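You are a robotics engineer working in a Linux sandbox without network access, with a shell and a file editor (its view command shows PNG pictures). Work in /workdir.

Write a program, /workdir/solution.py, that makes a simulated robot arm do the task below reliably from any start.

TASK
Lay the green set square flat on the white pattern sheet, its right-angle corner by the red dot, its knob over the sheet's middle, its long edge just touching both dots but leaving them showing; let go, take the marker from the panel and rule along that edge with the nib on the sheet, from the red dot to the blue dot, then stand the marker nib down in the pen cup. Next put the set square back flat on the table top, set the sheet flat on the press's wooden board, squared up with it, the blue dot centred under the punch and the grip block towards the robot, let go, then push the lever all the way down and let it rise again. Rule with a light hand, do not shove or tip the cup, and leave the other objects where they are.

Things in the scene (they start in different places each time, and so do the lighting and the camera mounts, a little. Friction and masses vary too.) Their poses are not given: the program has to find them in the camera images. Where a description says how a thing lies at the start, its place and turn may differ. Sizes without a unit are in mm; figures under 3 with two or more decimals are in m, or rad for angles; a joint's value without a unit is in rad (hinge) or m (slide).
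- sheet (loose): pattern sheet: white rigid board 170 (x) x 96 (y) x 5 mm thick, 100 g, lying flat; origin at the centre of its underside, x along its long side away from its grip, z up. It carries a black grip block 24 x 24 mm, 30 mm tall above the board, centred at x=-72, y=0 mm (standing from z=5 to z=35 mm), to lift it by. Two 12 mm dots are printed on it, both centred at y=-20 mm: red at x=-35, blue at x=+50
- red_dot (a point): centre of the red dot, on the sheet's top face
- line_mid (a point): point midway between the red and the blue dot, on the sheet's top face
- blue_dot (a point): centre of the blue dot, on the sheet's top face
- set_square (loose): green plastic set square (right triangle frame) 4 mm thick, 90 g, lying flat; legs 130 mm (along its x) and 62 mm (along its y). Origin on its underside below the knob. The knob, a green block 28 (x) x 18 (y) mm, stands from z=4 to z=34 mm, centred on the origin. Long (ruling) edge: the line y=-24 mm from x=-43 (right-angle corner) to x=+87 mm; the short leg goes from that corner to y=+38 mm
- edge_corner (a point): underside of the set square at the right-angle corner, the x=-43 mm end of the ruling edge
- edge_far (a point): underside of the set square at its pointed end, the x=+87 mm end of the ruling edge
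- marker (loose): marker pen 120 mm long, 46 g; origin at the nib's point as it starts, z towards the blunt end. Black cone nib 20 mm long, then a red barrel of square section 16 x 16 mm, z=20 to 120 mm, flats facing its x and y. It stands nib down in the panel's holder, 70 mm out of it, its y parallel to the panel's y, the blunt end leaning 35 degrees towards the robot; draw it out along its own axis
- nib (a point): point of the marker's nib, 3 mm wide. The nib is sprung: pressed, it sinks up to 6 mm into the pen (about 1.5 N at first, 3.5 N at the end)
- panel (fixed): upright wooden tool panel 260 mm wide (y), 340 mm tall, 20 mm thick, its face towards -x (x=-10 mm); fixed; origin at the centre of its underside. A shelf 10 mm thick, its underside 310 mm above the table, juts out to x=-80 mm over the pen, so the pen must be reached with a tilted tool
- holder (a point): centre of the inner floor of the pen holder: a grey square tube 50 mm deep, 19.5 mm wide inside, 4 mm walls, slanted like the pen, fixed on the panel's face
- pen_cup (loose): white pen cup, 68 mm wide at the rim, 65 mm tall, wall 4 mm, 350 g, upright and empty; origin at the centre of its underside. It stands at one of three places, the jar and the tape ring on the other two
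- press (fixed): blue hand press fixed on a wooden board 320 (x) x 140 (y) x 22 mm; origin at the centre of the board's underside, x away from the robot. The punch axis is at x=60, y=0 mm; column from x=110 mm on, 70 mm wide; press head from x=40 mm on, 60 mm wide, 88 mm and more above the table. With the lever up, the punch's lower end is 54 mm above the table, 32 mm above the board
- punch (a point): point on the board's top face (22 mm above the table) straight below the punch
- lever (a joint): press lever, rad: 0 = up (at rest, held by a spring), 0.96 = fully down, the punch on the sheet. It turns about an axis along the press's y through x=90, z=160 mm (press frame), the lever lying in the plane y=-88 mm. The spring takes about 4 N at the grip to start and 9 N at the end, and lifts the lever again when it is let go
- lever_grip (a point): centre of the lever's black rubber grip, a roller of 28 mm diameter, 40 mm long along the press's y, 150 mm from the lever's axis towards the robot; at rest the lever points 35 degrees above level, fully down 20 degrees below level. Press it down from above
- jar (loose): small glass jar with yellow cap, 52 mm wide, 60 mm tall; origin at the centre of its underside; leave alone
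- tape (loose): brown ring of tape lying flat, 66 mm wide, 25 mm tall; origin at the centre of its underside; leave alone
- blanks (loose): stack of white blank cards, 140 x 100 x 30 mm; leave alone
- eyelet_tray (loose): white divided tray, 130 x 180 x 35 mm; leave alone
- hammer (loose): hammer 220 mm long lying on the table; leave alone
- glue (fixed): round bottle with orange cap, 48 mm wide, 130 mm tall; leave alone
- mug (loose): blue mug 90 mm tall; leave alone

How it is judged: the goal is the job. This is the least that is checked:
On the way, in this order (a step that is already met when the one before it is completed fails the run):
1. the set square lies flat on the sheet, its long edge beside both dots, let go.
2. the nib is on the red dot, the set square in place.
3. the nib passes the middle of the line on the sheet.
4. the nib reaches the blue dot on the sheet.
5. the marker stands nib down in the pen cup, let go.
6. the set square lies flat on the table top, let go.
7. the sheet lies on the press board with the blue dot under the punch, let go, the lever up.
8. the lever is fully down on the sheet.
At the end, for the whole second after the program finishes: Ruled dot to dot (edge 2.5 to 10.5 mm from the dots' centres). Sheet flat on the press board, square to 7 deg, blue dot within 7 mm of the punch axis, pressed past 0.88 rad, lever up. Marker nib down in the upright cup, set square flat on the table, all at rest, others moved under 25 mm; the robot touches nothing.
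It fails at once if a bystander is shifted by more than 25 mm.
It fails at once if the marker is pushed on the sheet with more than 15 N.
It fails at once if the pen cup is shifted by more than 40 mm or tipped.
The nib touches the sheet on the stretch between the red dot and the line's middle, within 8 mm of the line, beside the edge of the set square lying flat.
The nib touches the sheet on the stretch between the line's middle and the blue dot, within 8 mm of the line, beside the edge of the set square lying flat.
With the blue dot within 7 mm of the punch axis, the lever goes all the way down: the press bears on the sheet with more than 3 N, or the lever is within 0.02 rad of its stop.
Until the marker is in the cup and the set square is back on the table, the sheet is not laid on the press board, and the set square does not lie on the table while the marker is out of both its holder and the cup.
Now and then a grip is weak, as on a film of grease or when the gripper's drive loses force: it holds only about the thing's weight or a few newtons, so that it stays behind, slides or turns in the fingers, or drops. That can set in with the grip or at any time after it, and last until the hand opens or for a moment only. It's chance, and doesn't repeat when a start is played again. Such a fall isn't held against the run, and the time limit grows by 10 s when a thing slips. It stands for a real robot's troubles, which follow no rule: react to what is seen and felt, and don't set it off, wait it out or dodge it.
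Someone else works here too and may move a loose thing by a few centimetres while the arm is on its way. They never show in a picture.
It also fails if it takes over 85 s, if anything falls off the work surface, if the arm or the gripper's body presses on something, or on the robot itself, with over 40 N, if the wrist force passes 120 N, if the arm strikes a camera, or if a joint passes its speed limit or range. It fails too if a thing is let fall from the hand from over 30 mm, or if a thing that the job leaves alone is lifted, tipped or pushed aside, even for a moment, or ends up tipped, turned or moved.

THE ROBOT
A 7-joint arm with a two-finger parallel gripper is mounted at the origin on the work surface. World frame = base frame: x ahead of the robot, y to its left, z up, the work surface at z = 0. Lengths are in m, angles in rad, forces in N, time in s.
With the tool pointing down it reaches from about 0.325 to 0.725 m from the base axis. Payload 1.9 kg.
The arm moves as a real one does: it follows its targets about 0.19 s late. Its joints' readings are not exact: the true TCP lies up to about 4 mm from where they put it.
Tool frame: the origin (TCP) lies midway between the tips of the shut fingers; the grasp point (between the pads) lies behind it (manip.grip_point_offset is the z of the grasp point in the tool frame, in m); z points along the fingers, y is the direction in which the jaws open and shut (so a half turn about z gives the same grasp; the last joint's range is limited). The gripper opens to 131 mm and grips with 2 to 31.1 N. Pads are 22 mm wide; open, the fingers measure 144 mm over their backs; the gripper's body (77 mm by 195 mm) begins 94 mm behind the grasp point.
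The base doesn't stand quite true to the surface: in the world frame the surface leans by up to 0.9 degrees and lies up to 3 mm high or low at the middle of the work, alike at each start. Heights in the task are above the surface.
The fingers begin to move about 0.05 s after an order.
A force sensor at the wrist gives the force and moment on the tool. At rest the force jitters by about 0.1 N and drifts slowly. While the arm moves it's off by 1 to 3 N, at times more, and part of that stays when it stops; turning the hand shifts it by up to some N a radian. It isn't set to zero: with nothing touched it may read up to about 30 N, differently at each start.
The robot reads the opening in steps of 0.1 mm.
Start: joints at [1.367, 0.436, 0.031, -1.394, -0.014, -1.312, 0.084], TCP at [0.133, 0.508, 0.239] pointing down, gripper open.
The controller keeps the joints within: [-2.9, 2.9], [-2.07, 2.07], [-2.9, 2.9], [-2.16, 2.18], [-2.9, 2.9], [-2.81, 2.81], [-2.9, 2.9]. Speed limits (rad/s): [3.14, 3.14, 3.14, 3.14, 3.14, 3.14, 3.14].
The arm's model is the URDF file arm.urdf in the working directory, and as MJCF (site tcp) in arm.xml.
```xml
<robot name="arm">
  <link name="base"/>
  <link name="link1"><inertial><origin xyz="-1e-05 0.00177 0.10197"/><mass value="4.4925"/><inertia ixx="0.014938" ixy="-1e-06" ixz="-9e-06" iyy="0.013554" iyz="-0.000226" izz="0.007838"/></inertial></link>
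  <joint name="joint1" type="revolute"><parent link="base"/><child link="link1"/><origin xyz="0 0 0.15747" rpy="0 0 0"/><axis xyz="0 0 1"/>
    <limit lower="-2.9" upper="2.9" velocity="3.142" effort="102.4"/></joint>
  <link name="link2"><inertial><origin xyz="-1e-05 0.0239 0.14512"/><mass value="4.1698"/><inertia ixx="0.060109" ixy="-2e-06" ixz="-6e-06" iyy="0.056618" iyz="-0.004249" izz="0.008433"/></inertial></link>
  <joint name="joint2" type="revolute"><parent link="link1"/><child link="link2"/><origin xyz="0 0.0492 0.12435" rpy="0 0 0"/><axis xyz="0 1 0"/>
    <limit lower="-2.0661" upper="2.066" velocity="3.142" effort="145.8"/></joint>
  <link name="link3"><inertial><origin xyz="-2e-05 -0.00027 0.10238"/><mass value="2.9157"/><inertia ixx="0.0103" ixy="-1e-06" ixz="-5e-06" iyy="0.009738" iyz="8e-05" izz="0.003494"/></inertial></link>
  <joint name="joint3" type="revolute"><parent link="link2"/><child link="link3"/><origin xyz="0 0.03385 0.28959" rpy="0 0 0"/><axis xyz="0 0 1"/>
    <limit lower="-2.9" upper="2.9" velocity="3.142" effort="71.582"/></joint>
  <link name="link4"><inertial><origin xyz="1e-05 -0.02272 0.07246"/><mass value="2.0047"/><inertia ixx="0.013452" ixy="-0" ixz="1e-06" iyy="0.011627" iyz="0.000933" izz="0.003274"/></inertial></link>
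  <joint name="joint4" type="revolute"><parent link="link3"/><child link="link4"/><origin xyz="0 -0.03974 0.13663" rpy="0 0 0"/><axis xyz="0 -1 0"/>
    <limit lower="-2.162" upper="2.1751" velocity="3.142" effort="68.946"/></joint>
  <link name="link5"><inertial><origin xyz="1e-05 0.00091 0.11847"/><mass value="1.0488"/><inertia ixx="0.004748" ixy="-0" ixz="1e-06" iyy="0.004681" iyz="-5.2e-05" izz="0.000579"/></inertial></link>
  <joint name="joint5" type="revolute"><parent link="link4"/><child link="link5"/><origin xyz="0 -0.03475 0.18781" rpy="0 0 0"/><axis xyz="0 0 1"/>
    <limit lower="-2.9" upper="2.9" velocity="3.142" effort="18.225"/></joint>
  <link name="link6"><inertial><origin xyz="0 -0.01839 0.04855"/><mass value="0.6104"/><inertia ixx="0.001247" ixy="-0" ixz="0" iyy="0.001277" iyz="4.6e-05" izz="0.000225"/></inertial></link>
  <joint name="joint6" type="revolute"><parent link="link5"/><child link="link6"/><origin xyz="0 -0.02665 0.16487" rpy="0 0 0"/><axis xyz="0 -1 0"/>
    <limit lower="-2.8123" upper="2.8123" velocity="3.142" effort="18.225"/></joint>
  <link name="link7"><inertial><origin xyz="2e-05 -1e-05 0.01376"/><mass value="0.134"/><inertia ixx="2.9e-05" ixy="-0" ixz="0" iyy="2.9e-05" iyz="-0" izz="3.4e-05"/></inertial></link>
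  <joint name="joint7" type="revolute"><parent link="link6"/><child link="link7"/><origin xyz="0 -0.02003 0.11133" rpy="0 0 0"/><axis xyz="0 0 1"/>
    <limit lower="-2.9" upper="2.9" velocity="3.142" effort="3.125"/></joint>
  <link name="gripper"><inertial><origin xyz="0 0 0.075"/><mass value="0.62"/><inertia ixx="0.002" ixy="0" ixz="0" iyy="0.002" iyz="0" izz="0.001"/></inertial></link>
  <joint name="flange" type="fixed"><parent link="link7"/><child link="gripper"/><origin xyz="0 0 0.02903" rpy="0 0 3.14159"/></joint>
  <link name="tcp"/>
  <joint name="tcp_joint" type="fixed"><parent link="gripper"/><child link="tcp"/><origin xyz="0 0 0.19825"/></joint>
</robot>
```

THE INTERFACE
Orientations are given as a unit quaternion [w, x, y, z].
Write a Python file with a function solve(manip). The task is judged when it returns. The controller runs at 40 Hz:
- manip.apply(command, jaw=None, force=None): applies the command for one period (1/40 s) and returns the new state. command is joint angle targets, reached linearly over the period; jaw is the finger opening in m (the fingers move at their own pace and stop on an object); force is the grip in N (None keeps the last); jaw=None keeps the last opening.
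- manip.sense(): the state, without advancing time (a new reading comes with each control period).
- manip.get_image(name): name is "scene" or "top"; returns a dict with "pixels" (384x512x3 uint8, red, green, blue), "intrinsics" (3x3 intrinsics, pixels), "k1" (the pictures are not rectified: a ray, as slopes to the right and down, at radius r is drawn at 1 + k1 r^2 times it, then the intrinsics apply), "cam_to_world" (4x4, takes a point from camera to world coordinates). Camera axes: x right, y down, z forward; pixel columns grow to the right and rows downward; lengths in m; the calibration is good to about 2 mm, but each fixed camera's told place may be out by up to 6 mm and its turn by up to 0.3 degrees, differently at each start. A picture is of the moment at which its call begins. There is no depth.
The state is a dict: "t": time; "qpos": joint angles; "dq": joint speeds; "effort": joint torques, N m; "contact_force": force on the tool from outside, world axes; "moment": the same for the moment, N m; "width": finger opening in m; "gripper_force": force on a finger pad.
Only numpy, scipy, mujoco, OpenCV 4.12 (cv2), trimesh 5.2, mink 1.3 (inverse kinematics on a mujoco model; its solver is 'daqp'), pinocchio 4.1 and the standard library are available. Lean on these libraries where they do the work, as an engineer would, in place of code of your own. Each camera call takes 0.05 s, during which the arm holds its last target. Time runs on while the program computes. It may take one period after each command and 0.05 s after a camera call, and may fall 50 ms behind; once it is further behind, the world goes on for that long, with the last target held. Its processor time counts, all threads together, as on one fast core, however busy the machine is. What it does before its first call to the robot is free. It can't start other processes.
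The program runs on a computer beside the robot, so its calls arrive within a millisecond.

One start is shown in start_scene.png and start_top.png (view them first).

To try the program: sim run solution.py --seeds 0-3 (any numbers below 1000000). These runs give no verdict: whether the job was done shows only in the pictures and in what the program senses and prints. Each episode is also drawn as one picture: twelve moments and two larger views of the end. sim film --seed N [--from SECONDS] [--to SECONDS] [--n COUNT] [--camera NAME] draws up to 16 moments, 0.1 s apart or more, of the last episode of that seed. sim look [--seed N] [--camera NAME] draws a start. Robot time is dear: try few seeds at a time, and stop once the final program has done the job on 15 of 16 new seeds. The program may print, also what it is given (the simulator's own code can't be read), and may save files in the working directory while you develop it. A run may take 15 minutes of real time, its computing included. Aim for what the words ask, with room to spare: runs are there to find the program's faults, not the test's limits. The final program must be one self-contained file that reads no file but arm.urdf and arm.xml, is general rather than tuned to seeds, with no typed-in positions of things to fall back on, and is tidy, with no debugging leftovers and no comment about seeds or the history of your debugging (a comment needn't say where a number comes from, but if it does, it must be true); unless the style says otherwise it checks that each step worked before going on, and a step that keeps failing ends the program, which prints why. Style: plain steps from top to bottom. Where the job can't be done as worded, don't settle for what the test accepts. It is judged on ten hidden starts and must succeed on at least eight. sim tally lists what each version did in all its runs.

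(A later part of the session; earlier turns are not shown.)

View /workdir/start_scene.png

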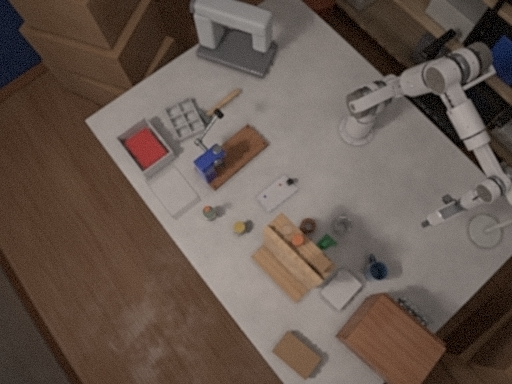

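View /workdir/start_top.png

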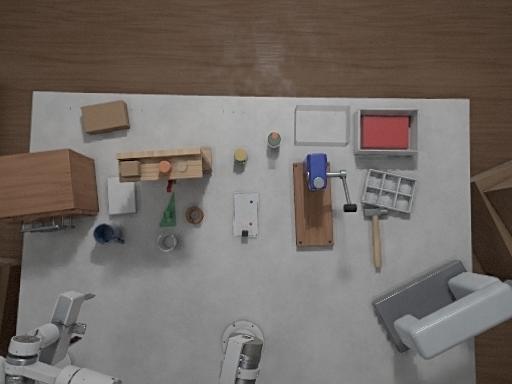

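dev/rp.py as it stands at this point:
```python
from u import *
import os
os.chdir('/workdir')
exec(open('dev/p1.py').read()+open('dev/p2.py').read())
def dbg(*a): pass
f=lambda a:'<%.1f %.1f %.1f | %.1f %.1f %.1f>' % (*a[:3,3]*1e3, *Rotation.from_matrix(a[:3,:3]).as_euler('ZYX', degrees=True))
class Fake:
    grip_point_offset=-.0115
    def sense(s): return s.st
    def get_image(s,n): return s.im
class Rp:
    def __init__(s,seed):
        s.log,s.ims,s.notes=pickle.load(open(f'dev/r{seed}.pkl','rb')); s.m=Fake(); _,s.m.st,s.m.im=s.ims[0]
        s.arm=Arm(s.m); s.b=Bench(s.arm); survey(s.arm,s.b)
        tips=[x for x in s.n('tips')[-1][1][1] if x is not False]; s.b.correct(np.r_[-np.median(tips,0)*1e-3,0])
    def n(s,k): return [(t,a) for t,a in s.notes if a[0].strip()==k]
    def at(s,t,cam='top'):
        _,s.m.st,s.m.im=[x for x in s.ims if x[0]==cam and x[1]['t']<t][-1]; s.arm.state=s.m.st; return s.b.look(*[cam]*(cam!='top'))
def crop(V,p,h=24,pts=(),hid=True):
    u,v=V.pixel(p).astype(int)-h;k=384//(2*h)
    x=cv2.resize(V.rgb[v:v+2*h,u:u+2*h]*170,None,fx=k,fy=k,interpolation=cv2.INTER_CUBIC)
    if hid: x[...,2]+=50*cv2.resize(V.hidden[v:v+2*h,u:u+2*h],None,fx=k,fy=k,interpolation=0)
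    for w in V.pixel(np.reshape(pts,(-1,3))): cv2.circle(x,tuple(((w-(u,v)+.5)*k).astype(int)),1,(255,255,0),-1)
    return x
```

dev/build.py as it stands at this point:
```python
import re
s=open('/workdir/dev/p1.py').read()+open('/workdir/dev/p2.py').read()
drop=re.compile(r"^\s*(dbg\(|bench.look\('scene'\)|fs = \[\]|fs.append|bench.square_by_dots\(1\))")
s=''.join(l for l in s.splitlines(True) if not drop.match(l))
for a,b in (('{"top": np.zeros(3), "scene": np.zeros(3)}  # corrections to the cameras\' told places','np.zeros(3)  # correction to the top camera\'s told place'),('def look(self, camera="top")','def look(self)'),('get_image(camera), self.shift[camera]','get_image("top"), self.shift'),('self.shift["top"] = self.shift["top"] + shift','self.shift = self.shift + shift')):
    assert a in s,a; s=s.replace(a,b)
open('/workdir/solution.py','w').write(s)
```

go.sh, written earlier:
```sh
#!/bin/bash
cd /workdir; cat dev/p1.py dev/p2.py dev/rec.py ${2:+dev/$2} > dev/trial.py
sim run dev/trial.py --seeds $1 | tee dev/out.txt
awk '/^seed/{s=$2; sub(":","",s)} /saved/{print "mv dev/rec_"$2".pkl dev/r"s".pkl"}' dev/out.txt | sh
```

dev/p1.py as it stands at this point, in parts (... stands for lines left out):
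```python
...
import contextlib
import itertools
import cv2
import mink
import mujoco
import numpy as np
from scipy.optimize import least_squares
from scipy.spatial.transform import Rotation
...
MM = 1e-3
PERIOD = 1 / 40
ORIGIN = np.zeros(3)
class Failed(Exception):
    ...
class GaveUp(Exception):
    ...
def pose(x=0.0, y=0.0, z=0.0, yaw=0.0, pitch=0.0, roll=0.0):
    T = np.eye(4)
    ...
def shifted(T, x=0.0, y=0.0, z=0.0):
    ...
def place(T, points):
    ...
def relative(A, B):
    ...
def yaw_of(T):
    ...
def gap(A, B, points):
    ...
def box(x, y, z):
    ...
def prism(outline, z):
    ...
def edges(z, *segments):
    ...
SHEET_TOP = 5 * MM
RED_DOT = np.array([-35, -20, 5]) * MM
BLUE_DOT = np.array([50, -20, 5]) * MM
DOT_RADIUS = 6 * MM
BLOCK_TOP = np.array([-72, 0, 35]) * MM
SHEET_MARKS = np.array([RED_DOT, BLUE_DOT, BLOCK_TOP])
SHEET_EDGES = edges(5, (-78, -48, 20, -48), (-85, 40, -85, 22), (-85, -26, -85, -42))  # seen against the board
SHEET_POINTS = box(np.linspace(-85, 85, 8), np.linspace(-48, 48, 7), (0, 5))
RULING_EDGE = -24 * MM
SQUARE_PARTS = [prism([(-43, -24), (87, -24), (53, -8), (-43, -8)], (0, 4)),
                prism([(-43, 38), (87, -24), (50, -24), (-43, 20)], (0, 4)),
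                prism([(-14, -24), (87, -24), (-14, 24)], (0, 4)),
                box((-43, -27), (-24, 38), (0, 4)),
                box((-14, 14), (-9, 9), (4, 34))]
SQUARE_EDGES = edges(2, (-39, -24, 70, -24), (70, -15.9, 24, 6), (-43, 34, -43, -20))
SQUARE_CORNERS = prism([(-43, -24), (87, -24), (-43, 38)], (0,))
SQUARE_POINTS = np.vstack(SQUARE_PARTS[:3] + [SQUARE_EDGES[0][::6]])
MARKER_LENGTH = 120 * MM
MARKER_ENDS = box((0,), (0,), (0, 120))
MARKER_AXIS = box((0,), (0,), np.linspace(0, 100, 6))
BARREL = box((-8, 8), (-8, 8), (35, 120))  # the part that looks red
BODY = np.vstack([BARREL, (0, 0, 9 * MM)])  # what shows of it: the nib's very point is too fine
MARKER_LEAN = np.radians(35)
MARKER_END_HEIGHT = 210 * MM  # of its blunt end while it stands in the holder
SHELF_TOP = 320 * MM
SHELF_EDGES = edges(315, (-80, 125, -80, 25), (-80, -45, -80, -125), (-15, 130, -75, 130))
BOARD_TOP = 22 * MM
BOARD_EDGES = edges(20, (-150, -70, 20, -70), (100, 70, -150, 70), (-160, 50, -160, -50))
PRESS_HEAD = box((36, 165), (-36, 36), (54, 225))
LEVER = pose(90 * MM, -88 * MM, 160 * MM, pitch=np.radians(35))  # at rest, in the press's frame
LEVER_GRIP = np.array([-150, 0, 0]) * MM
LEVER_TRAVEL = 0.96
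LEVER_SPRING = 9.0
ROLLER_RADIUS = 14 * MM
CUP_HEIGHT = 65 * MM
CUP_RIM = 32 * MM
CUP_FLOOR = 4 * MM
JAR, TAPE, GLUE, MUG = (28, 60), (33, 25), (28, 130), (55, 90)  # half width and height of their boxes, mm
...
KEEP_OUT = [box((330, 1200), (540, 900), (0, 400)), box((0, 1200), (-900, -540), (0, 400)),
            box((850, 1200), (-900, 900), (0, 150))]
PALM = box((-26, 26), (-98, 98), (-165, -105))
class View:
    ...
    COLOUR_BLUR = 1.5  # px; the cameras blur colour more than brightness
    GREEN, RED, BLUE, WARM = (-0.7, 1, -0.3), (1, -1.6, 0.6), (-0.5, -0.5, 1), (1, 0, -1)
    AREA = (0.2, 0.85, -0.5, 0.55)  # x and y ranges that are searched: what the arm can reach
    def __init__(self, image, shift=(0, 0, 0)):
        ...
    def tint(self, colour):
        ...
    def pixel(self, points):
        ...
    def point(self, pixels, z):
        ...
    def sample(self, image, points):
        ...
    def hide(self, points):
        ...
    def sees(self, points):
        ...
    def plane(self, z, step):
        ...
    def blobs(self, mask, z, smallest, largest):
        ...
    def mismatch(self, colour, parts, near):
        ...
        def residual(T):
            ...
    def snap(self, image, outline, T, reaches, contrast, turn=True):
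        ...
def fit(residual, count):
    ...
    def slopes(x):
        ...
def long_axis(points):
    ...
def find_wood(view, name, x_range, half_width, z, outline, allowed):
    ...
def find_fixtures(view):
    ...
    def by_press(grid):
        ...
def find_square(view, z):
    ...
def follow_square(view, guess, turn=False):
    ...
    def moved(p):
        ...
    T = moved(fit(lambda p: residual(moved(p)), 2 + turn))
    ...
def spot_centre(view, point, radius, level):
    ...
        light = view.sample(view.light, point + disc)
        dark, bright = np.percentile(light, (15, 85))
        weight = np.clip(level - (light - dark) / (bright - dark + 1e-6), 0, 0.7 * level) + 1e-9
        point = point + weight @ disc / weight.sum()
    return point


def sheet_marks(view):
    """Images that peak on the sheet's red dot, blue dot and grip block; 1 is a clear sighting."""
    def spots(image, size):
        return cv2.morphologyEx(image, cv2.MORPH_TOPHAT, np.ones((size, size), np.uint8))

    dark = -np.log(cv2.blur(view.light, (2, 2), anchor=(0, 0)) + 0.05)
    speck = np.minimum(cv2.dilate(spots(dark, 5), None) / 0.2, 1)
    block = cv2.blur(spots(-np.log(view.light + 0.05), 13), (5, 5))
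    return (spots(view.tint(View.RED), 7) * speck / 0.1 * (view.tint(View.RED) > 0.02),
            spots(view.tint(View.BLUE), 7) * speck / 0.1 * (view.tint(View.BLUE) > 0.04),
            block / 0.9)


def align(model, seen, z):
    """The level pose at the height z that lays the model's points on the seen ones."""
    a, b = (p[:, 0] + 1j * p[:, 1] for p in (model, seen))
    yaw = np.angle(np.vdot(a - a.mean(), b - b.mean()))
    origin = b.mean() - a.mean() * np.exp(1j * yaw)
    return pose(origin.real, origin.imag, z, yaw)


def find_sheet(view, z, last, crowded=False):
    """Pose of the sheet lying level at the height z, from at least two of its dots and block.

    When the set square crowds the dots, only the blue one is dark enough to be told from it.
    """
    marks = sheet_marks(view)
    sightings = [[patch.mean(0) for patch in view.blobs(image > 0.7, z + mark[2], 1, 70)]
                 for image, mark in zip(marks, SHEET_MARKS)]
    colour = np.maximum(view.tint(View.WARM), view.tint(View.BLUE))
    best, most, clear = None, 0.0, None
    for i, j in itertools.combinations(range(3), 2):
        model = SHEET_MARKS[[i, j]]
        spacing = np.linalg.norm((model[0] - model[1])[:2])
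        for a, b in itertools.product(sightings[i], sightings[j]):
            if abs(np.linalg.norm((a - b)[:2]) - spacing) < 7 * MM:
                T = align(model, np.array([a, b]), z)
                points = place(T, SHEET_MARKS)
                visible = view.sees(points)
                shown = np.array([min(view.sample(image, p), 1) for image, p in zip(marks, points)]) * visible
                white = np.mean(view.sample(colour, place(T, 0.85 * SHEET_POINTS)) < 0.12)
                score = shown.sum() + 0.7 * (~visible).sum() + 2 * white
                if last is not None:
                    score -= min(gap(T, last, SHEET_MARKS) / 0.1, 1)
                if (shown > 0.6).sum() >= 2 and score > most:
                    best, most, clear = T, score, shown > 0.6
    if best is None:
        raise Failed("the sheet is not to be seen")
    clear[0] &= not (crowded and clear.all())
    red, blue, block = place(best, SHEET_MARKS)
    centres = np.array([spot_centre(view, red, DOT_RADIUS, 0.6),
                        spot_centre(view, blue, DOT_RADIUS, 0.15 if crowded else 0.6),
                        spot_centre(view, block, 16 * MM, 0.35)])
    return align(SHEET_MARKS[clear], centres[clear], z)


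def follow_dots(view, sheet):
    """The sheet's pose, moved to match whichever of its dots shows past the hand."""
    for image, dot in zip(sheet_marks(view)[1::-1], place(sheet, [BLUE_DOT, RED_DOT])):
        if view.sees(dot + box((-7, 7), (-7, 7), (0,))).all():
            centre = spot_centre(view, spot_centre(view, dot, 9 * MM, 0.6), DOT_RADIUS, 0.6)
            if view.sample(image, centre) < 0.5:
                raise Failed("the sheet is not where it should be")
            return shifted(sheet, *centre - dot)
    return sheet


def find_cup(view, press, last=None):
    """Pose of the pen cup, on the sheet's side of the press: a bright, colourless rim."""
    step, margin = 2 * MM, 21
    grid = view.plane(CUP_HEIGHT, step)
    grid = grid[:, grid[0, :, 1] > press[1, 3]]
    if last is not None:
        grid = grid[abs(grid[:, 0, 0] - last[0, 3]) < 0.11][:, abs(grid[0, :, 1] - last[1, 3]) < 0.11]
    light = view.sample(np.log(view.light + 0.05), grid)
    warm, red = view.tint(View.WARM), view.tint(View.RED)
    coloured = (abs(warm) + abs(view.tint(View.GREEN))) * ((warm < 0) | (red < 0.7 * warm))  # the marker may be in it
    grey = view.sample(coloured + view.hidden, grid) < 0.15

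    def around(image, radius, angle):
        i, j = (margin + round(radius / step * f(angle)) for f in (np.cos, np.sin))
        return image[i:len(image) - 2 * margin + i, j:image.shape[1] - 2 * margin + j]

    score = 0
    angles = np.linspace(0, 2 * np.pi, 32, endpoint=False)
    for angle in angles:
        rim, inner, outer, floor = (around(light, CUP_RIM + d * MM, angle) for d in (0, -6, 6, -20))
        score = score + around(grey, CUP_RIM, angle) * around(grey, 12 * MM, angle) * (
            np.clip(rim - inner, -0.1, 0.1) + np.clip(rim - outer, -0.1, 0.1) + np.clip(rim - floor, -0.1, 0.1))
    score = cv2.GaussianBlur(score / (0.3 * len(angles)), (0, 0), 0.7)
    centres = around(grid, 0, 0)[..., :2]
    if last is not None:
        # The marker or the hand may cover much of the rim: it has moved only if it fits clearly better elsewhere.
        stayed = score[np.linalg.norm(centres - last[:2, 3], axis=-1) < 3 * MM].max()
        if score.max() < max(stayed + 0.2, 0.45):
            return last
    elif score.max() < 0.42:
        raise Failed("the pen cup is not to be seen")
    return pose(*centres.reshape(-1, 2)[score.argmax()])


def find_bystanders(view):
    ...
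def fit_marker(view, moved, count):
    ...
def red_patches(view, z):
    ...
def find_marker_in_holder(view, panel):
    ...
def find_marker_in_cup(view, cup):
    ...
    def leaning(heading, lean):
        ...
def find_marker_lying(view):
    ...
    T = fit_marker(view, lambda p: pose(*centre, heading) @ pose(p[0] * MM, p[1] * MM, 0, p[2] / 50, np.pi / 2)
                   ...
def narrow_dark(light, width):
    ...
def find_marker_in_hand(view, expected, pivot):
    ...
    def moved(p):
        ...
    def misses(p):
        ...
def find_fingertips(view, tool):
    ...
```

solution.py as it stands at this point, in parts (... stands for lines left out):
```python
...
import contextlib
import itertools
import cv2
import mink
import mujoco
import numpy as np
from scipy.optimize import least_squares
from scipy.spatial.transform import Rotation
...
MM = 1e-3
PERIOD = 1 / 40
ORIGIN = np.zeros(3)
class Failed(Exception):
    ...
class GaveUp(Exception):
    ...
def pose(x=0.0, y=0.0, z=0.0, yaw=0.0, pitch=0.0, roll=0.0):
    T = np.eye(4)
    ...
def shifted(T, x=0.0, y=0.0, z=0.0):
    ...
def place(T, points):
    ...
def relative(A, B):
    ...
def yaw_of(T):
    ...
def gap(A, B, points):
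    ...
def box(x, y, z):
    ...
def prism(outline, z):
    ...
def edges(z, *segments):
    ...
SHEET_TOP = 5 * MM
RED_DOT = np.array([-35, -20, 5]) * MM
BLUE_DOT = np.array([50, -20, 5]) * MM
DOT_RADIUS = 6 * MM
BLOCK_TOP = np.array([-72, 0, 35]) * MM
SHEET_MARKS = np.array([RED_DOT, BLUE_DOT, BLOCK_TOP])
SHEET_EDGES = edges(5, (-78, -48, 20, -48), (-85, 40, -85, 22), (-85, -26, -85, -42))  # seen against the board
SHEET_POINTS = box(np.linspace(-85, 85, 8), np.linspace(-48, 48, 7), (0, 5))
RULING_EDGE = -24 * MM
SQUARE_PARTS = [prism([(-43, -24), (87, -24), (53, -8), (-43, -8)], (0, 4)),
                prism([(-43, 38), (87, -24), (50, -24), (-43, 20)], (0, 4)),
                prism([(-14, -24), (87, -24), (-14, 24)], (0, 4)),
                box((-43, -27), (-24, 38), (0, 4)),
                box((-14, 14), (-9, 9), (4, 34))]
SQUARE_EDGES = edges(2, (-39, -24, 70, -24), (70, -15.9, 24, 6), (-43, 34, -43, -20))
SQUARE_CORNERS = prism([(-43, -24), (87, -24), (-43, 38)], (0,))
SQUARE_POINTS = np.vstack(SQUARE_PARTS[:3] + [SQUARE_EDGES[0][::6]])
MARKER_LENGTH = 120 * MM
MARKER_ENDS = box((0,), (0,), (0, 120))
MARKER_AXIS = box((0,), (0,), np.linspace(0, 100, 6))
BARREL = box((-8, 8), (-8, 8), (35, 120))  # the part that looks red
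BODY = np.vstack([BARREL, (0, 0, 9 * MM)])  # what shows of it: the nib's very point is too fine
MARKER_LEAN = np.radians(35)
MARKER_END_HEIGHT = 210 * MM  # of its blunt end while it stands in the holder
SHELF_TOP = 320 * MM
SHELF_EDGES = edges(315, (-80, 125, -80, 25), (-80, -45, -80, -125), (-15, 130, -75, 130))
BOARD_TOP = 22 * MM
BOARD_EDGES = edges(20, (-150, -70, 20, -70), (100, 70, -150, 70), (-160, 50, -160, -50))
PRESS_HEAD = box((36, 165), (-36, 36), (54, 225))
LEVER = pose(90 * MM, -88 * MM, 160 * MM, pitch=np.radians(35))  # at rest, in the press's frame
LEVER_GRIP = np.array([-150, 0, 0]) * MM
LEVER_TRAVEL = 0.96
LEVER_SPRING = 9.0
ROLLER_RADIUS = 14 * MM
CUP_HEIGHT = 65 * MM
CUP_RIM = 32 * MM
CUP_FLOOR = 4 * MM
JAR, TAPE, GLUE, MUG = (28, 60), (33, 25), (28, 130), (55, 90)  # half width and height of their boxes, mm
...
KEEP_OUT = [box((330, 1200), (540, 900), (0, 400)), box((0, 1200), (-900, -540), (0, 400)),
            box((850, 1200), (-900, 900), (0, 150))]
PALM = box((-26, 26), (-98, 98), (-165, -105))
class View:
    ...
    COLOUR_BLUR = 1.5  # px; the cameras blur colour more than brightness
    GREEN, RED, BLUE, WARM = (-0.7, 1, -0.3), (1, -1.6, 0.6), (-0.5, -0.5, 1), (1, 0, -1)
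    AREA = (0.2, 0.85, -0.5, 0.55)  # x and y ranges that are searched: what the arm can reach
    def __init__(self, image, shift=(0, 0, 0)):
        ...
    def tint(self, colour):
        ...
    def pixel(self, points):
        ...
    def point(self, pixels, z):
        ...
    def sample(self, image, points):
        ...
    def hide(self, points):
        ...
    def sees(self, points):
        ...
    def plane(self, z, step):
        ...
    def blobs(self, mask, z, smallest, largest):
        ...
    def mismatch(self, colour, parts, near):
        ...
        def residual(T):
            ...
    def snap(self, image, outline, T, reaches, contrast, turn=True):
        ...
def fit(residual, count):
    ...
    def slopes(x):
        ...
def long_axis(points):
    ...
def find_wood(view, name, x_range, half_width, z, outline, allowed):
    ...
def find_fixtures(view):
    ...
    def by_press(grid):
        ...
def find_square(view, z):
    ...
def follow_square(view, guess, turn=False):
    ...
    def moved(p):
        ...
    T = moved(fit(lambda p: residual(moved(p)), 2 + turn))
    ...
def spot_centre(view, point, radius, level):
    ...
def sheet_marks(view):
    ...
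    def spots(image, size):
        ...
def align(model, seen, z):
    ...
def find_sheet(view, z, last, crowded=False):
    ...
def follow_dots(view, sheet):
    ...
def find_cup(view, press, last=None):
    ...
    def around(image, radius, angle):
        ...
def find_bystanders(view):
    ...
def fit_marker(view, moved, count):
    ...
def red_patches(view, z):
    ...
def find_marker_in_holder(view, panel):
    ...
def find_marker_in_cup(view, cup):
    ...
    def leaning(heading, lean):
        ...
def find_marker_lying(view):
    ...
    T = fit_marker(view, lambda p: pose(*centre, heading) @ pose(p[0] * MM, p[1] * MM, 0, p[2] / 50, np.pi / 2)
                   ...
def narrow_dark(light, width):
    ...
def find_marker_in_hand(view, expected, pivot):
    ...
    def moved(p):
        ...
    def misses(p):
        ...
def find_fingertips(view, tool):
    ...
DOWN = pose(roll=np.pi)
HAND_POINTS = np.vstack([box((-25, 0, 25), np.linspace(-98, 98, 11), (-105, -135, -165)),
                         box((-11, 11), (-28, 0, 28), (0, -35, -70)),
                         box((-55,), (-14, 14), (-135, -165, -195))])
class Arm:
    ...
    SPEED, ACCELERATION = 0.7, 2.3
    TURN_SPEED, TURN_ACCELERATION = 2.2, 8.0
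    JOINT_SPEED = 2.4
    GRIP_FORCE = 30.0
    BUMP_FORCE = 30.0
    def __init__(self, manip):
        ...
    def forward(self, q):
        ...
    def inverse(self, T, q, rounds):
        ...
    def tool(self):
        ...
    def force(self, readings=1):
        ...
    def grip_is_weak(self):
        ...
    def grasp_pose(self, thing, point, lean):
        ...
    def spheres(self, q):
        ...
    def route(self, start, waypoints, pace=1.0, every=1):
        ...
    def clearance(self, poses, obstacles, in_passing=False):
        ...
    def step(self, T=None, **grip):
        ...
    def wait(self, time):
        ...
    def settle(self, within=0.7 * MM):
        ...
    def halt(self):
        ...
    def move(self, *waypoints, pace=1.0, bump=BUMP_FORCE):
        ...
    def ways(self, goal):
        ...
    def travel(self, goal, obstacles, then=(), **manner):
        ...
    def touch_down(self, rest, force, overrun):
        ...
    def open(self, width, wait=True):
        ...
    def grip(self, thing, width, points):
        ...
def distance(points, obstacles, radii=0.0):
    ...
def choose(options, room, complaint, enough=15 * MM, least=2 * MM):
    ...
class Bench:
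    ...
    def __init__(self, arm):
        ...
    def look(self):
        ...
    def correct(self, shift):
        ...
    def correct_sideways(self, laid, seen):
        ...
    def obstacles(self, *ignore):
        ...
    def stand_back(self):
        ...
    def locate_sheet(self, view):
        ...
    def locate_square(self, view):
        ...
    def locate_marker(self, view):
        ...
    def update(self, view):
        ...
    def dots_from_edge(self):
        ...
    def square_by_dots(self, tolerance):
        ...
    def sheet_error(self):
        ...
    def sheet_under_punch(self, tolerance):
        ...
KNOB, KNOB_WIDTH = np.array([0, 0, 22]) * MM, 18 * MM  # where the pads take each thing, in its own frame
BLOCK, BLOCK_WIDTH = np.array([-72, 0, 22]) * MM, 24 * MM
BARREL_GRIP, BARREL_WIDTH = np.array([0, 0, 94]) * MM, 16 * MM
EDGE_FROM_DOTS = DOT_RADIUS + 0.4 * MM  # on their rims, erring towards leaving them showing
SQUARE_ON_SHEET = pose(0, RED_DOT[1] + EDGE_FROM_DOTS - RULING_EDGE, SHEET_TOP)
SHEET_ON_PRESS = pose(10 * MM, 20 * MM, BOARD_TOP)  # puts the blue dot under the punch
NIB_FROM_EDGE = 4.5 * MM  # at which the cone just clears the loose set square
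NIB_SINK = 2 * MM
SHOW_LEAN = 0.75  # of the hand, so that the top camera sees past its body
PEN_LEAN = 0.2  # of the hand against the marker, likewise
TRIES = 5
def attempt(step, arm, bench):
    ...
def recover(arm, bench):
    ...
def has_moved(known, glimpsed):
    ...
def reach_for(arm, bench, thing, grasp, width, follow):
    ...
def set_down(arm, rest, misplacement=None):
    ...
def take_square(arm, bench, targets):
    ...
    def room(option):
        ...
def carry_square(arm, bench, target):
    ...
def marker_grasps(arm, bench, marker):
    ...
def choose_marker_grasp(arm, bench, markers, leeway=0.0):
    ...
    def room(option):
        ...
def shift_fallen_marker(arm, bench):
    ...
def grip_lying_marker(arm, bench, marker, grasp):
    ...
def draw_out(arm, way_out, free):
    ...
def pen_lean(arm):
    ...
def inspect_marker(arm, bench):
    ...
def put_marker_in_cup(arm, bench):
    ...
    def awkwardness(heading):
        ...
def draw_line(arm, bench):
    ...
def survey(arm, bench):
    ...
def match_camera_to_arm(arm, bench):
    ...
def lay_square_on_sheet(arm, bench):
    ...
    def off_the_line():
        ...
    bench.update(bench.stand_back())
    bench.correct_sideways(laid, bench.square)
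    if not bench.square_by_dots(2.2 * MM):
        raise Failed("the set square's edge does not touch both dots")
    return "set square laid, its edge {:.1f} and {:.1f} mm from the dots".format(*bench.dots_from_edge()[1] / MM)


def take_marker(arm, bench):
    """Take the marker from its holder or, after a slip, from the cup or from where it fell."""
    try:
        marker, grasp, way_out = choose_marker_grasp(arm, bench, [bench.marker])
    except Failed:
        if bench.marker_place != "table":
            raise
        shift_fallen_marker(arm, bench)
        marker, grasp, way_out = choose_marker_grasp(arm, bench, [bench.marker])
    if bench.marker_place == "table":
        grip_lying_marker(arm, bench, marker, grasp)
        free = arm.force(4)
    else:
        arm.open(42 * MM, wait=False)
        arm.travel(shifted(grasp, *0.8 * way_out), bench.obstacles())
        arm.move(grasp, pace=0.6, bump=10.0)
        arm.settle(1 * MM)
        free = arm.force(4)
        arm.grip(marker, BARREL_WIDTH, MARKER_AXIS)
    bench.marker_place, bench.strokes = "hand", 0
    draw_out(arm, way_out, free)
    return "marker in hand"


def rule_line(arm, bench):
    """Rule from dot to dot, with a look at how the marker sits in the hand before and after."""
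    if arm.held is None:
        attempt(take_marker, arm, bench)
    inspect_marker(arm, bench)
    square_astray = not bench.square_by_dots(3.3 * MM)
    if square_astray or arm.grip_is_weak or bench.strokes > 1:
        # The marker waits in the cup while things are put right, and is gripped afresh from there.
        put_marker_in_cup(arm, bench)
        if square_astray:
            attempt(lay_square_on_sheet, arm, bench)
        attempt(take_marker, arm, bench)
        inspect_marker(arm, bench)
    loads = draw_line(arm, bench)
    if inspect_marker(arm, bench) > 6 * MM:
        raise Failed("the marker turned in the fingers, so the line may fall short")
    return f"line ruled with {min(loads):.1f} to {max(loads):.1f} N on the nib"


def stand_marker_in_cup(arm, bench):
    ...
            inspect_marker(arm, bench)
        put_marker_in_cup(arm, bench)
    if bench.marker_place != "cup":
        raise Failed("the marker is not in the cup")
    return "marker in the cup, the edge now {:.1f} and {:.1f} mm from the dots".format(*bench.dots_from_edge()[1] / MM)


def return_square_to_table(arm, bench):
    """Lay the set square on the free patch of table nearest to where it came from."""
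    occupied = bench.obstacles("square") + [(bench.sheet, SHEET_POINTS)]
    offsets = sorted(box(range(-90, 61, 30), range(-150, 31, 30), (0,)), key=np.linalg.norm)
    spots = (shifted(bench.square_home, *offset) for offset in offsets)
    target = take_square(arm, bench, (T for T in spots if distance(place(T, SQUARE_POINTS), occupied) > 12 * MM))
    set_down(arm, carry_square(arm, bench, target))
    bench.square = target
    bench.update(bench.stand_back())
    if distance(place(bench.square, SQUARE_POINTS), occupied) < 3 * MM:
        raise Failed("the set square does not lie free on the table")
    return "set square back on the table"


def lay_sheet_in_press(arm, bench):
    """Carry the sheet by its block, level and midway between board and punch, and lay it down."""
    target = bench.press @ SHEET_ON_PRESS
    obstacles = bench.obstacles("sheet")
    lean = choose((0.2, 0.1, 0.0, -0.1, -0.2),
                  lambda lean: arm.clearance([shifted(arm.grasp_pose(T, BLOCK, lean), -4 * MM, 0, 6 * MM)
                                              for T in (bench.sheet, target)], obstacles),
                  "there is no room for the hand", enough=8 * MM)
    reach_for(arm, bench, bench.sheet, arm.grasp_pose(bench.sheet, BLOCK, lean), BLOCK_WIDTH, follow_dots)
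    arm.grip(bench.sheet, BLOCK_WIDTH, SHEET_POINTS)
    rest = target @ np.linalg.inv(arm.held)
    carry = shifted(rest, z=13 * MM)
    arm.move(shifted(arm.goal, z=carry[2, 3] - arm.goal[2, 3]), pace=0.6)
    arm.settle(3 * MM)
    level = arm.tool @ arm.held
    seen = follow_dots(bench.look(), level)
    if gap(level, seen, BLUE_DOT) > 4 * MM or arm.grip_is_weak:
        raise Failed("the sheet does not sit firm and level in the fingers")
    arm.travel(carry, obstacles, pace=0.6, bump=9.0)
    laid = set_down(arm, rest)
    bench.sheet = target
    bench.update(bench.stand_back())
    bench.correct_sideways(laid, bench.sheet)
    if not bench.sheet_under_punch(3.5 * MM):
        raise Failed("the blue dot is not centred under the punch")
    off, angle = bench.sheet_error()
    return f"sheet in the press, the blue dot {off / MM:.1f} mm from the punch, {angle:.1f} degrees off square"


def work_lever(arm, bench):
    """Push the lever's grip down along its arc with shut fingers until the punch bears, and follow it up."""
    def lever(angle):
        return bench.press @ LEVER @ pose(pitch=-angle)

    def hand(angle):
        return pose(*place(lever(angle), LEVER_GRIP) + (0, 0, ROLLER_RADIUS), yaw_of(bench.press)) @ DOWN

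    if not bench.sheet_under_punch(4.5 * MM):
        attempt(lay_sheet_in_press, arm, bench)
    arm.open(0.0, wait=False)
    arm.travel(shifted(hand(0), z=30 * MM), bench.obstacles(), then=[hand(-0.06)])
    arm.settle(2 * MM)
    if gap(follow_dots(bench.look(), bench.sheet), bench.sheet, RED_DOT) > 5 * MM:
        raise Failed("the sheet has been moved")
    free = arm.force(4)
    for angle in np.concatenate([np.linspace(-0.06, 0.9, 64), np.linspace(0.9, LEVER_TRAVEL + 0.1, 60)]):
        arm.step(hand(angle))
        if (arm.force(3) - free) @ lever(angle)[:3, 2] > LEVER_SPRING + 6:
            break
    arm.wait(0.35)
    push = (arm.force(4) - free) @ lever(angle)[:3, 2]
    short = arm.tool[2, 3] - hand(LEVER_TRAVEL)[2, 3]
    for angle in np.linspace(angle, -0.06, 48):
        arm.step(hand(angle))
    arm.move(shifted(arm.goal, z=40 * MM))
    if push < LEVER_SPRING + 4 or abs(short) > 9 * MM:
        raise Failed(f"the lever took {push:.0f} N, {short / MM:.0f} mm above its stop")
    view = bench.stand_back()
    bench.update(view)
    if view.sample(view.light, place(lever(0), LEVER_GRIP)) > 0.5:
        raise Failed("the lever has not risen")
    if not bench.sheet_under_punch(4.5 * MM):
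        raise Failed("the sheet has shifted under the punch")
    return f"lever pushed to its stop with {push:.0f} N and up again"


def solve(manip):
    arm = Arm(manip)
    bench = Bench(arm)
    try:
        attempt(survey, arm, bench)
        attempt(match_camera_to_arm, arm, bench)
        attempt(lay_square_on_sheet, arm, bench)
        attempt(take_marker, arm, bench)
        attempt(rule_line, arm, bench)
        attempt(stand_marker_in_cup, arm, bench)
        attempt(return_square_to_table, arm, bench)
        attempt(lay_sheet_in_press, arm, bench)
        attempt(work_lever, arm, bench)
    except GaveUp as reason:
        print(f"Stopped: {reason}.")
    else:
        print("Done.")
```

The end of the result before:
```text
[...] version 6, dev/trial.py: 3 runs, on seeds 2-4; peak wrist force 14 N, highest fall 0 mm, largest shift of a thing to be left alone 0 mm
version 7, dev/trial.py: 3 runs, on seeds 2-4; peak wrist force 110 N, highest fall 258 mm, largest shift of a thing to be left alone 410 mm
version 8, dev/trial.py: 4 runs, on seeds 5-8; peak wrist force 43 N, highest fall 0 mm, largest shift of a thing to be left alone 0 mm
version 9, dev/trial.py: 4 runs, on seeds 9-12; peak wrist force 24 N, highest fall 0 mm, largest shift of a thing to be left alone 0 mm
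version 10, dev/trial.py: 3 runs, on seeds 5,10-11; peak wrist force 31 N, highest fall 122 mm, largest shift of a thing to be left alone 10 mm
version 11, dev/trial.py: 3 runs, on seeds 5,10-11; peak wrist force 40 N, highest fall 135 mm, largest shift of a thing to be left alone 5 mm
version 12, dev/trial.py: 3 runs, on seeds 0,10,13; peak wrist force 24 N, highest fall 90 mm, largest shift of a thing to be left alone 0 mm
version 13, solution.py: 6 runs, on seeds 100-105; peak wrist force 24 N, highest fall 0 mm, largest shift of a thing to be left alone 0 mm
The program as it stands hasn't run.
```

```bash
cd /workdir/dev && cp p1.py p1_old.py && python3 - <<'E'
from ed import *
A.between('def follow_dots(view, sheet):','def find_cup(', '''def follow_dots(view, sheet):
    """The sheet's pose, moved to match whichever of its dots shows past the hand."""
    for image, dot in zip(sheet_marks(view)[1::-1], place(sheet, [BLUE_DOT, RED_DOT])):
        if view.sees(dot + box((-7, 7), (-7, 7), (0,))).all():
            near = dot + box(range(-12, 13), range(-12, 13), (0,))
            strength = view.sample(image, near)
            if strength.max() < 0.5:
                raise Failed("the sheet is not where it should be")
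            weight = np.maximum(strength - 0.6 * strength.max(), 0)
            return shifted(sheet, *dot_centre(view, weight @ near / weight.sum()) - dot)
    return sheet


''')
A.rep('''def sheet_marks(view):''','''def dot_centre(view, by_colour, level=0.6):
    """A dot's centre by its brightness, which is sharper than its colour, unless a shadow leads that astray."""
    centre = spot_centre(view, by_colour, DOT_RADIUS, level)
    return centre if np.linalg.norm(centre - by_colour) < 3 * MM else by_colour


def sheet_marks(view):''')
A.save()
E
cat ed.py; grep -n "def find_cup" p1.py; sed -n '/^def follow_dots/,/^def find_cup/p' p1.py
cat > t_fd.py <<'E'
from rp import *
old={}; exec(open('dev/p1_old.py').read(),old)
for s in [0,2,3,4,5,6,7,8,9,10,11,12,13]:
    try: R=Rp(s)
    except Exception as e: print(s,e); continue
    ev=[(t,a[1]) for t,a in R.n('==')]
    t0=[t for t,n in ev if n=='lay_sheet_in_press']; t1=[t for t,n in ev if n=='work_lever']
    if not t0: continue
    for n,st,im in R.ims:
        if n!='top' or st['t']<t0[0]-.2: continue
        V=R.at(st['t']+1e-3)
        for nm,T in (('tab',R.b.sheet),('lift',shifted(R.b.sheet,z=.035)),('press',R.b.press@SHEET_ON_PRESS)):
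            out=[]
            for fn in (old['follow_dots'],follow_dots):
                try: out.append((fn(V,T)[:2,3]-T[:2,3]).__mul__(1e3).round(1))
                except Exception as e: out.append(None)
            k=dot_centre; 
            import rp; rp.dot_centre=lambda v,c:c
            try: out.append((follow_dots(V,T)[:2,3]-T[:2,3]).__mul__(1e3).round(1))
            except Exception: out.append(None)
            rp.dot_centre=k
            if any(o is not None and abs(o).max()>0 for o in out): print(s,round(st['t'],1),nm,*out)
E
python3 t_fd.py
```

```text
import re
class F:
    def __init__(s,p): s.p='/workdir/dev/'+p; s.s=open(s.p).read()
    def rep(s,a,b,n=1):
        assert s.s.count(a)==n,(s.s.count(a),a)
        s.s=s.s.replace(a,b)
    def between(s,a,b,new):
        i=s.s.index(a); j=s.s.index(b,i+1) if b else len(s.s); s.s=s.s[:i]+new+s.s[j:]
    def save(s): open(s.p,'w').write(s.s)
A=F('p1.py');B=F('p2.py')
420:def find_cup(view, press, last=None):
def follow_dots(view, sheet):
    """The sheet's pose, moved to match whichever of its dots shows past the hand."""
    for image, dot in zip(sheet_marks(view)[1::-1], place(sheet, [BLUE_DOT, RED_DOT])):
        if view.sees(dot + box((-7, 7), (-7, 7), (0,))).all():
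            near = dot + box(range(-12, 13), range(-12, 13), (0,))
            strength = view.sample(image, near)
            if strength.max() < 0.5:
                raise Failed("the sheet is not where it should be")
            weight = np.maximum(strength - 0.6 * strength.max(), 0)
            return shifted(sheet, *dot_centre(view, weight @ near / weight.sum()) - dot)
    return sheet


def find_cup(view, press, last=None):
0 39.4 tab [ 0.7 -0.2] [ 0.7 -0.2] [0.4 0.3]
0 39.4 lift [-2.9  0.5] [-2.9  0.5] [-3.2  1. ]
0 40.5 tab [ 0.6 -0.2] [ 0.6 -0.2] [0.4 0.1]
0 40.5 lift [-2.9  0.5] [-2.9  0.5] [-3.2  0.8]
0 42.2 tab [ 3.8 -1.2] [ 3.8 -1.2] [ 3.5 -0.5]
0 42.2 lift [ 0.1 -0.5] [ 0.1 -0.5] [-0.2  0.2]
0 46.1 press [-0.5  1.6] [-0.5  1.6] [-0.7  1.8]
0 47.6 press [-0.5  1.7] [-0.5  1.7] [-0.6  1.8]
0 52.9 press [-0.6  1.6] [-0.6  1.6] [-0.6  1.7]
2 42.3 tab [0.6 0.3] [0.6 0.3] [0.4 0.5]
2 42.3 lift [-3.4  2.1] [-3.4  2.1] [-3.6  2.3]
2 43.5 tab [0.5 0.5] [0.5 0.5] [0.8 0.7]
2 43.5 lift [-3.5  2.2] [-3.5  2.2] [-3.2  2.5]
2 45.3 tab [ 3.5 -2.2] [ 3.5 -2.2] [ 3.9 -2.2]
2 45.3 lift [-0.5 -0.4] [-0.5 -0.4] [-0.2 -0.4]
2 49.6 press [ 0.4 -0.3] [ 0.4 -0.3] [ 0.2 -0.1]
2 51.0 press [0.4 0.3] [0.4 0.2] [0.5 0.6]
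2 57.2 press [ 0.4 -0.3] [ 0.4 -0.3] [0.  0.3]
4 53.3 tab [-0.1 -0.1] [-0.2 -0.1] [-0.6 -0.4]
4 53.3 lift [-4.5 -0.6] [-4.5 -0.6] [-4.9 -0.9]
4 54.5 tab [-0.1 -0.1] [-0.1 -0.1] [-0.5 -0.1]
4 54.5 lift [-4.5 -0.6] [-4.5 -0.6] [-4.9 -0.6]
4 56.3 tab [4.2 0.6] [4.2 0.6] [3.8 0.2]
4 56.3 lift [-0.2  0. ] [-0.2  0. ] [-0.6 -0.4]
4 60.8 press [-0.3  2.7] [-0.3  2.7] [-0.7  2.5]
4 62.3 press [-0.6  2.6] [-0.6  2.6] [-1.   2.6]
4 68.7 press [-0.3  2.5] [-0.3  2.5] [-0.8  2.2]
5 65.9 tab [ 1.1 -0.2] [ 1.1 -0.2] [0.7 0.3]
5 65.9 lift [-2.2  0.9] [-2.2  0.9] [-2.6  1.5]
5 67.0 tab [ 1.1 -0.3] [ 1.1 -0.3] [0.6 0.3]
5 67.0 lift [-2.2  0.9] [-2.2  0.9] [-2.6  1.4]
5 68.9 tab [ 4.  -1.2] [ 4.  -1.2] [ 3.9 -1.2]
5 68.9 lift [ 0.7 -0. ] [ 0.7 -0. ] [ 0.6 -0. ]
5 73.2 press [-0.1  0.8] [-0.1  0.8] [-0.5  1.1]
5 74.8 press [-0.   0.8] [-0.   0.8] [-0.4  1.2]
5 81.0 press [-0.   0.8] [-0.   0.8] [-0.6  1.3]
7 42.2 tab [ 0.8 -0.4] [ 0.8 -0.4] [ 0.9 -0.5]
7 42.2 lift [-3.7 -0.5] [-3.7 -0.5] [-3.6 -0.6]
7 43.3 tab [ 0.8 -0.5] [ 0.8 -0.5] [ 1.1 -0.6]
7 43.3 lift [-3.7 -0.5] [-3.7 -0.5] [-3.4 -0.6]
7 45.2 tab [ 5.6 -0.3] [ 5.6 -0.3] [ 5.7 -0.2]
7 45.2 lift [ 1.  -0.4] [ 1.  -0.4] [ 1.1 -0.3]
7 49.2 press [2.  0.8] [2.  0.8] [2.3 0.8]
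7 50.5 press [2.  0.9] [2.  0.9] [2.1 1. ]
7 56.2 press [2.  0.8] [2.  0.8] [1.9 1. ]
8 46.0 tab [0.7 1.2] [0.7 1.1] [0.2 0.4]
8 46.0 lift [-1.7  2.6] [-1.7  2.6] [-2.1  1.8]
8 47.1 tab [0.6 1.2] [0.6 1.3] [0.4 0.9]
8 47.1 lift [-1.8  2.6] [-1.8  2.6] [-2.   2.3]
8 48.9 tab [ 2.  -0.6] [ 2.  -0.6] [ 1.5 -1.1]
8 48.9 lift [-0.4  0.8] [-0.4  0.8] [-0.8  0.4]
8 53.1 press [-0.2  0.5] [-0.2  0.5] [-0.9  0.2]
8 54.5 press [-0.6  0.6] [-0.6  0.6] [-1.   0.2]
8 60.5 press [-0.2  0.4] [-0.2  0.4] [-0.6  0.2]
9 44.9 tab [0.9 0.1] [0.9 0.1] [0.3 0.6]
9 44.9 lift [-1.5  0.1] [-1.5  0.1] [-2.1  0.5]
9 46.0 tab [0.9 0.1] [0.9 0.1] [0.4 1. ]
9 46.0 lift [-1.6  0.1] [-1.6  0.1] [-2.   0.9]
9 47.9 tab [ 1.1 -0.7] [ 1.1 -0.7] [ 0.6 -0.2]
9 47.9 lift [-1.4 -0.7] [-1.4 -0.7] [-1.8 -0.2]
9 52.4 press [-0.7  0.7] [-0.7  0.7] [-1.2  1.2]
9 53.8 press [-0.2  1.2] [-0.2  1.2] [-0.5  1.4]
9 60.0 press [-0.7  0.8] [-0.7  0.8] [-1.2  1.1]
11 55.7 tab [-0.1 -0.2] [-0.1 -0.2] [-0.9 -0.4]
11 55.7 lift [-4.2 -1. ] [-4.2 -1. ] [-5.  -1.2]
11 56.8 tab [-0.2 -0.2] [-0.2 -0.2] [-0.8 -0.4]
11 56.8 lift [-4.3 -1. ] [-4.3 -1. ] [-4.9 -1.2]
11 58.6 tab [ 4.7 -0.2] [ 4.6 -0.2] [ 4.2 -0.5]
11 58.6 lift [ 0.5 -1. ] [ 0.5 -1. ] [ 0.  -1.3]
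11 62.7 press [6.  7.7] [6.  7.7] [5.7 7.4]
11 63.2 press [6.1 7.7] [6.  7.7] [5.5 7.1]
11 69.6 press [ 0.2 -0.3] [ 0.2 -0.3] [-0.3 -0.1]
11 71.1 press [ 0.2 -0.3] [ 0.2 -0.3] [-0.3 -0.2]
11 77.4 press [ 0.2 -0.3] [ 0.2 -0.3] [-0.4 -0.3]
12 44.2 tab [ 0.5 -0. ] [ 0.5 -0. ] [ 0.3 -0.4]
12 44.2 lift [-3.5 -0.6] [-3.5 -0.6] [-3.7 -1. ]
12 45.4 tab [ 0.4 -0. ] [ 0.4 -0. ] [ 0.4 -0.2]
12 45.4 lift [-3.6 -0.6] [-3.6 -0.6] [-3.6 -0.8]
12 47.2 tab [ 4.7 -0.2] [ 4.7 -0.2] [ 4.5 -0.4]
12 47.2 lift [ 0.6 -0.8] [ 0.6 -0.8] [ 0.4 -1. ]
12 51.4 press [0.3 0.5] [0.3 0.5] [0.1 0. ]
12 52.6 press [0.3 0.6] [0.3 0.6] [0.1 0.3]
12 58.4 press [0.3 0.5] [0.3 0.5] [-0.   0.1]
13 39.4 tab [ 0.7 -0.3] [ 0.7 -0.4] [0.8 0. ]
13 39.4 lift [-2.7  0.7] [-2.7  0.7] [-2.6  1.1]
13 40.5 tab [ 0.7 -0.4] [ 0.7 -0.4] [ 0.6 -0.3]
13 40.5 lift [-2.7  0.6] [-2.7  0.7] [-2.8  0.7]
13 43.5 tab [0.1 2.4] [0.1 2.4] [0.  2.7]
13 43.5 lift [-3.2  3.4] [-3.2  3.4] [-3.3  3.7]
13 44.5 tab [0.1 2.3] [0.1 2.3] [0.2 2.5]
13 44.5 lift [-3.2  3.3] [-3.2  3.3] [-3.2  3.5]
13 46.3 tab [3.2 1.8] [3.2 1.8] [3.1 2. ]
13 46.3 lift [-0.2  2.8] [-0.2  2.8] [-0.3  3. ]
13 50.4 press [0.5 1.2] [0.5 1.2] [0.6 1.4]
13 52.0 press [0.4 1.2] [0.4 1.2] [0.5 1.4]
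13 57.6 press [0.3 1.2] [0.3 1.2] [0.2 1.5]
```

```bash
cd /workdir/dev && python3 - <<'E'
from ed import *
A.between('def dot_centre(','def sheet_marks(','''def dot_centre(view, mark, point, level=0.6):
    """Centre of the dot near point: by its mark, then by its sharper darkness unless a shadow leads that astray."""
    near = point + box(range(-12, 13), range(-12, 13), (0,))
    strength = view.sample(mark, near)
    weight = np.maximum(strength - 0.6 * strength.max(), 0) + 1e-9
    coarse = weight @ near / weight.sum()
    fine = spot_centre(view, coarse, DOT_RADIUS, level)
    return fine if np.linalg.norm(fine - coarse) < 3 * MM else coarse


''')
A.between('            near = dot + box(range(-12','    return sheet\n','''            centre = dot_centre(view, image, dot)
            if view.sample(image, centre) < 0.5:
                raise Failed("the sheet is not where it should be")
            return shifted(sheet, *centre - dot)
''')
A.rep('''spot_centre(view, red, DOT_RADIUS, 0.6),
                        spot_centre(view, blue, DOT_RADIUS, 0.15 if crowded else 0.6),''','''dot_centre(view, marks[0], red),
                        dot_centre(view, marks[1], blue, 0.15 if crowded else 0.6),''')
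A.save()
E
sed -n '/^def follow_dots/,/^def find_cup/p' p1.py
cat > t_fs.py <<'E'
from rp import *
old={}; exec(open('dev/p1_old.py').read(),old)
for s in [0,2,3,4,5,6,7,8,9,10,11,12,13]:
    R=Rp(s); ev=[(t,a[1]) for t,a in R.n('==')]
    t0=[t for t,n in ev if n=='take_marker'][:1] or [99]; t1=[t for t,n in ev if n=='return_square_to_table'][:1] or [99]
    d=[]
    for n,st,im in R.ims:
        if n!='top': continue
        t=st['t']; 
        if t>0.2 and min(abs(t-e) for e,_ in ev)>0.35: continue
        V=R.at(t+1e-3); cr=t0[0]-.4<t<t1[0]+.1
        try: a=old['find_sheet'](V,0,R.b.sheet,cr); b=find_sheet(V,0,R.b.sheet,cr); d.append('%s%.1f'%('c'*cr,gap(a,b,SHEET_MARKS)*1e3))
        except Exception as e: d.append('-')
    print(s,*d)
E
python3 t_fs.py
```

```text
def follow_dots(view, sheet):
    """The sheet's pose, moved to match whichever of its dots shows past the hand."""
    for image, dot in zip(sheet_marks(view)[1::-1], place(sheet, [BLUE_DOT, RED_DOT])):
        if view.sees(dot + box((-7, 7), (-7, 7), (0,))).all():
            centre = dot_centre(view, image, dot)
            if view.sample(image, centre) < 0.5:
                raise Failed("the sheet is not where it should be")
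            return shifted(sheet, *centre - dot)
    return sheet


def find_cup(view, press, last=None):
0 0.0 0.0 0.0 - - - - - c0.1 - - - - - c0.0 0.0 0.0
2 0.0 0.0 0.0 - 12.9 9.3 10.1 0.0 c0.0 c0.0 0.0 0.1
3 0.0 0.0 0.0 0.0 0.0 0.0 0.0 0.0 0.0 c0.0 c0.0 c0.0 c0.0
4 0.0 0.0 0.0 - 3.0 - - 4.5 4.3 c0.0 c0.0 0.0 0.0
5 0.0 0.0 0.0 5.1 3.6 - - 9.3 0.0 c0.0 c0.0 c0.0 c3.9 c6.6 - c9.8 c0.0 0.0 0.0
6 0.0 0.0 0.0 - 2.7 3.6 - - c0.0
7 0.0 0.0 0.0 - - - - - c0.0 c0.0 3.2 0.0 0.0
8 0.0 0.0 0.0 - - - - - 0.0 c0.0 c0.0 c0.0 0.0 0.0
9 0.0 0.0 0.0 0.0 0.0 0.0 0.0 0.0 0.0 c0.0 c0.0 c0.0 0.0 0.0
10 0.0 0.0 0.0 0.0 0.0 0.0 0.0 0.0 c0.0 c0.0 c0.0 c0.0 c0.0 c0.0
11 0.0 0.0 0.0 0.0 0.0 0.0 0.0 0.0 c0.0 c0.0 c0.0 c0.0 c0.0 c0.0 c0.0 c0.0 0.0 0.0 0.0
12 0.0 0.0 0.0 - - - - - c0.0 c0.0 c0.0 0.0 0.0
13 0.0 0.0 0.0 - - - - - c0.1 - - - - c0.1 0.0 0.0 0.0
```

```bash
cd /workdir/dev && python3 build.py && ./go.sh 103 | grep -v "^ *[0-9.]* *   " | tail -60
cat > t_103.py <<'E'
from rp import *
old={}; exec(open('dev/p1_old.py').read(),old)
R=Rp(103); t1=[t for t,a in R.n('==') if a[1]=='work_lever'][0]
T=R.b.press@SHEET_ON_PRESS
for n,st,im in R.ims:
    if n=='top' and st['t']>t1-.5:
        V=R.at(st['t']+1e-3); o=[]
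        for fn in (old['follow_dots'],follow_dots):
            try: o.append(((fn(V,T)-T)[:2,3]*1e3).round(1))
            except Exception as e: o.append(str(e))
        d=place(T,RED_DOT); print(st['t'],o,V.sample(sheet_marks(V)[0],d),(spot_centre(V,spot_centre(V,d,.009,.6),.006,.6)-d)*1e3)
E
python3 t_103.py
```

```text
seed 103: stopped at 3.08 s: the program stopped with an error, or used up its computing time (3.08 s, 0.1 s of it while the program computed)
  peaks (forces smoothed over 0.04 s; joint_speed as a share of its limit): {'wrist_N': 1.14, 'joint_speed': 0.55}; upsets: ['set_square was moved 18 mm at 1.3 s']
  printed:
seed 103 drawn, picture: /workdir/pics/film_48_103.png
1 run
Traceback (most recent call last):
  File "/workdir/dev/t_103.py", line 3, in <module>
    R=Rp(103); t1=[t for t,a in R.n('==') if a[1]=='work_lever'][0]
                  ~~~~~~~~~~~~~~~~~~~~~~~~~~~~~~~~~~~~~~~~~~~~~~^^^
IndexError: list index out of range
```

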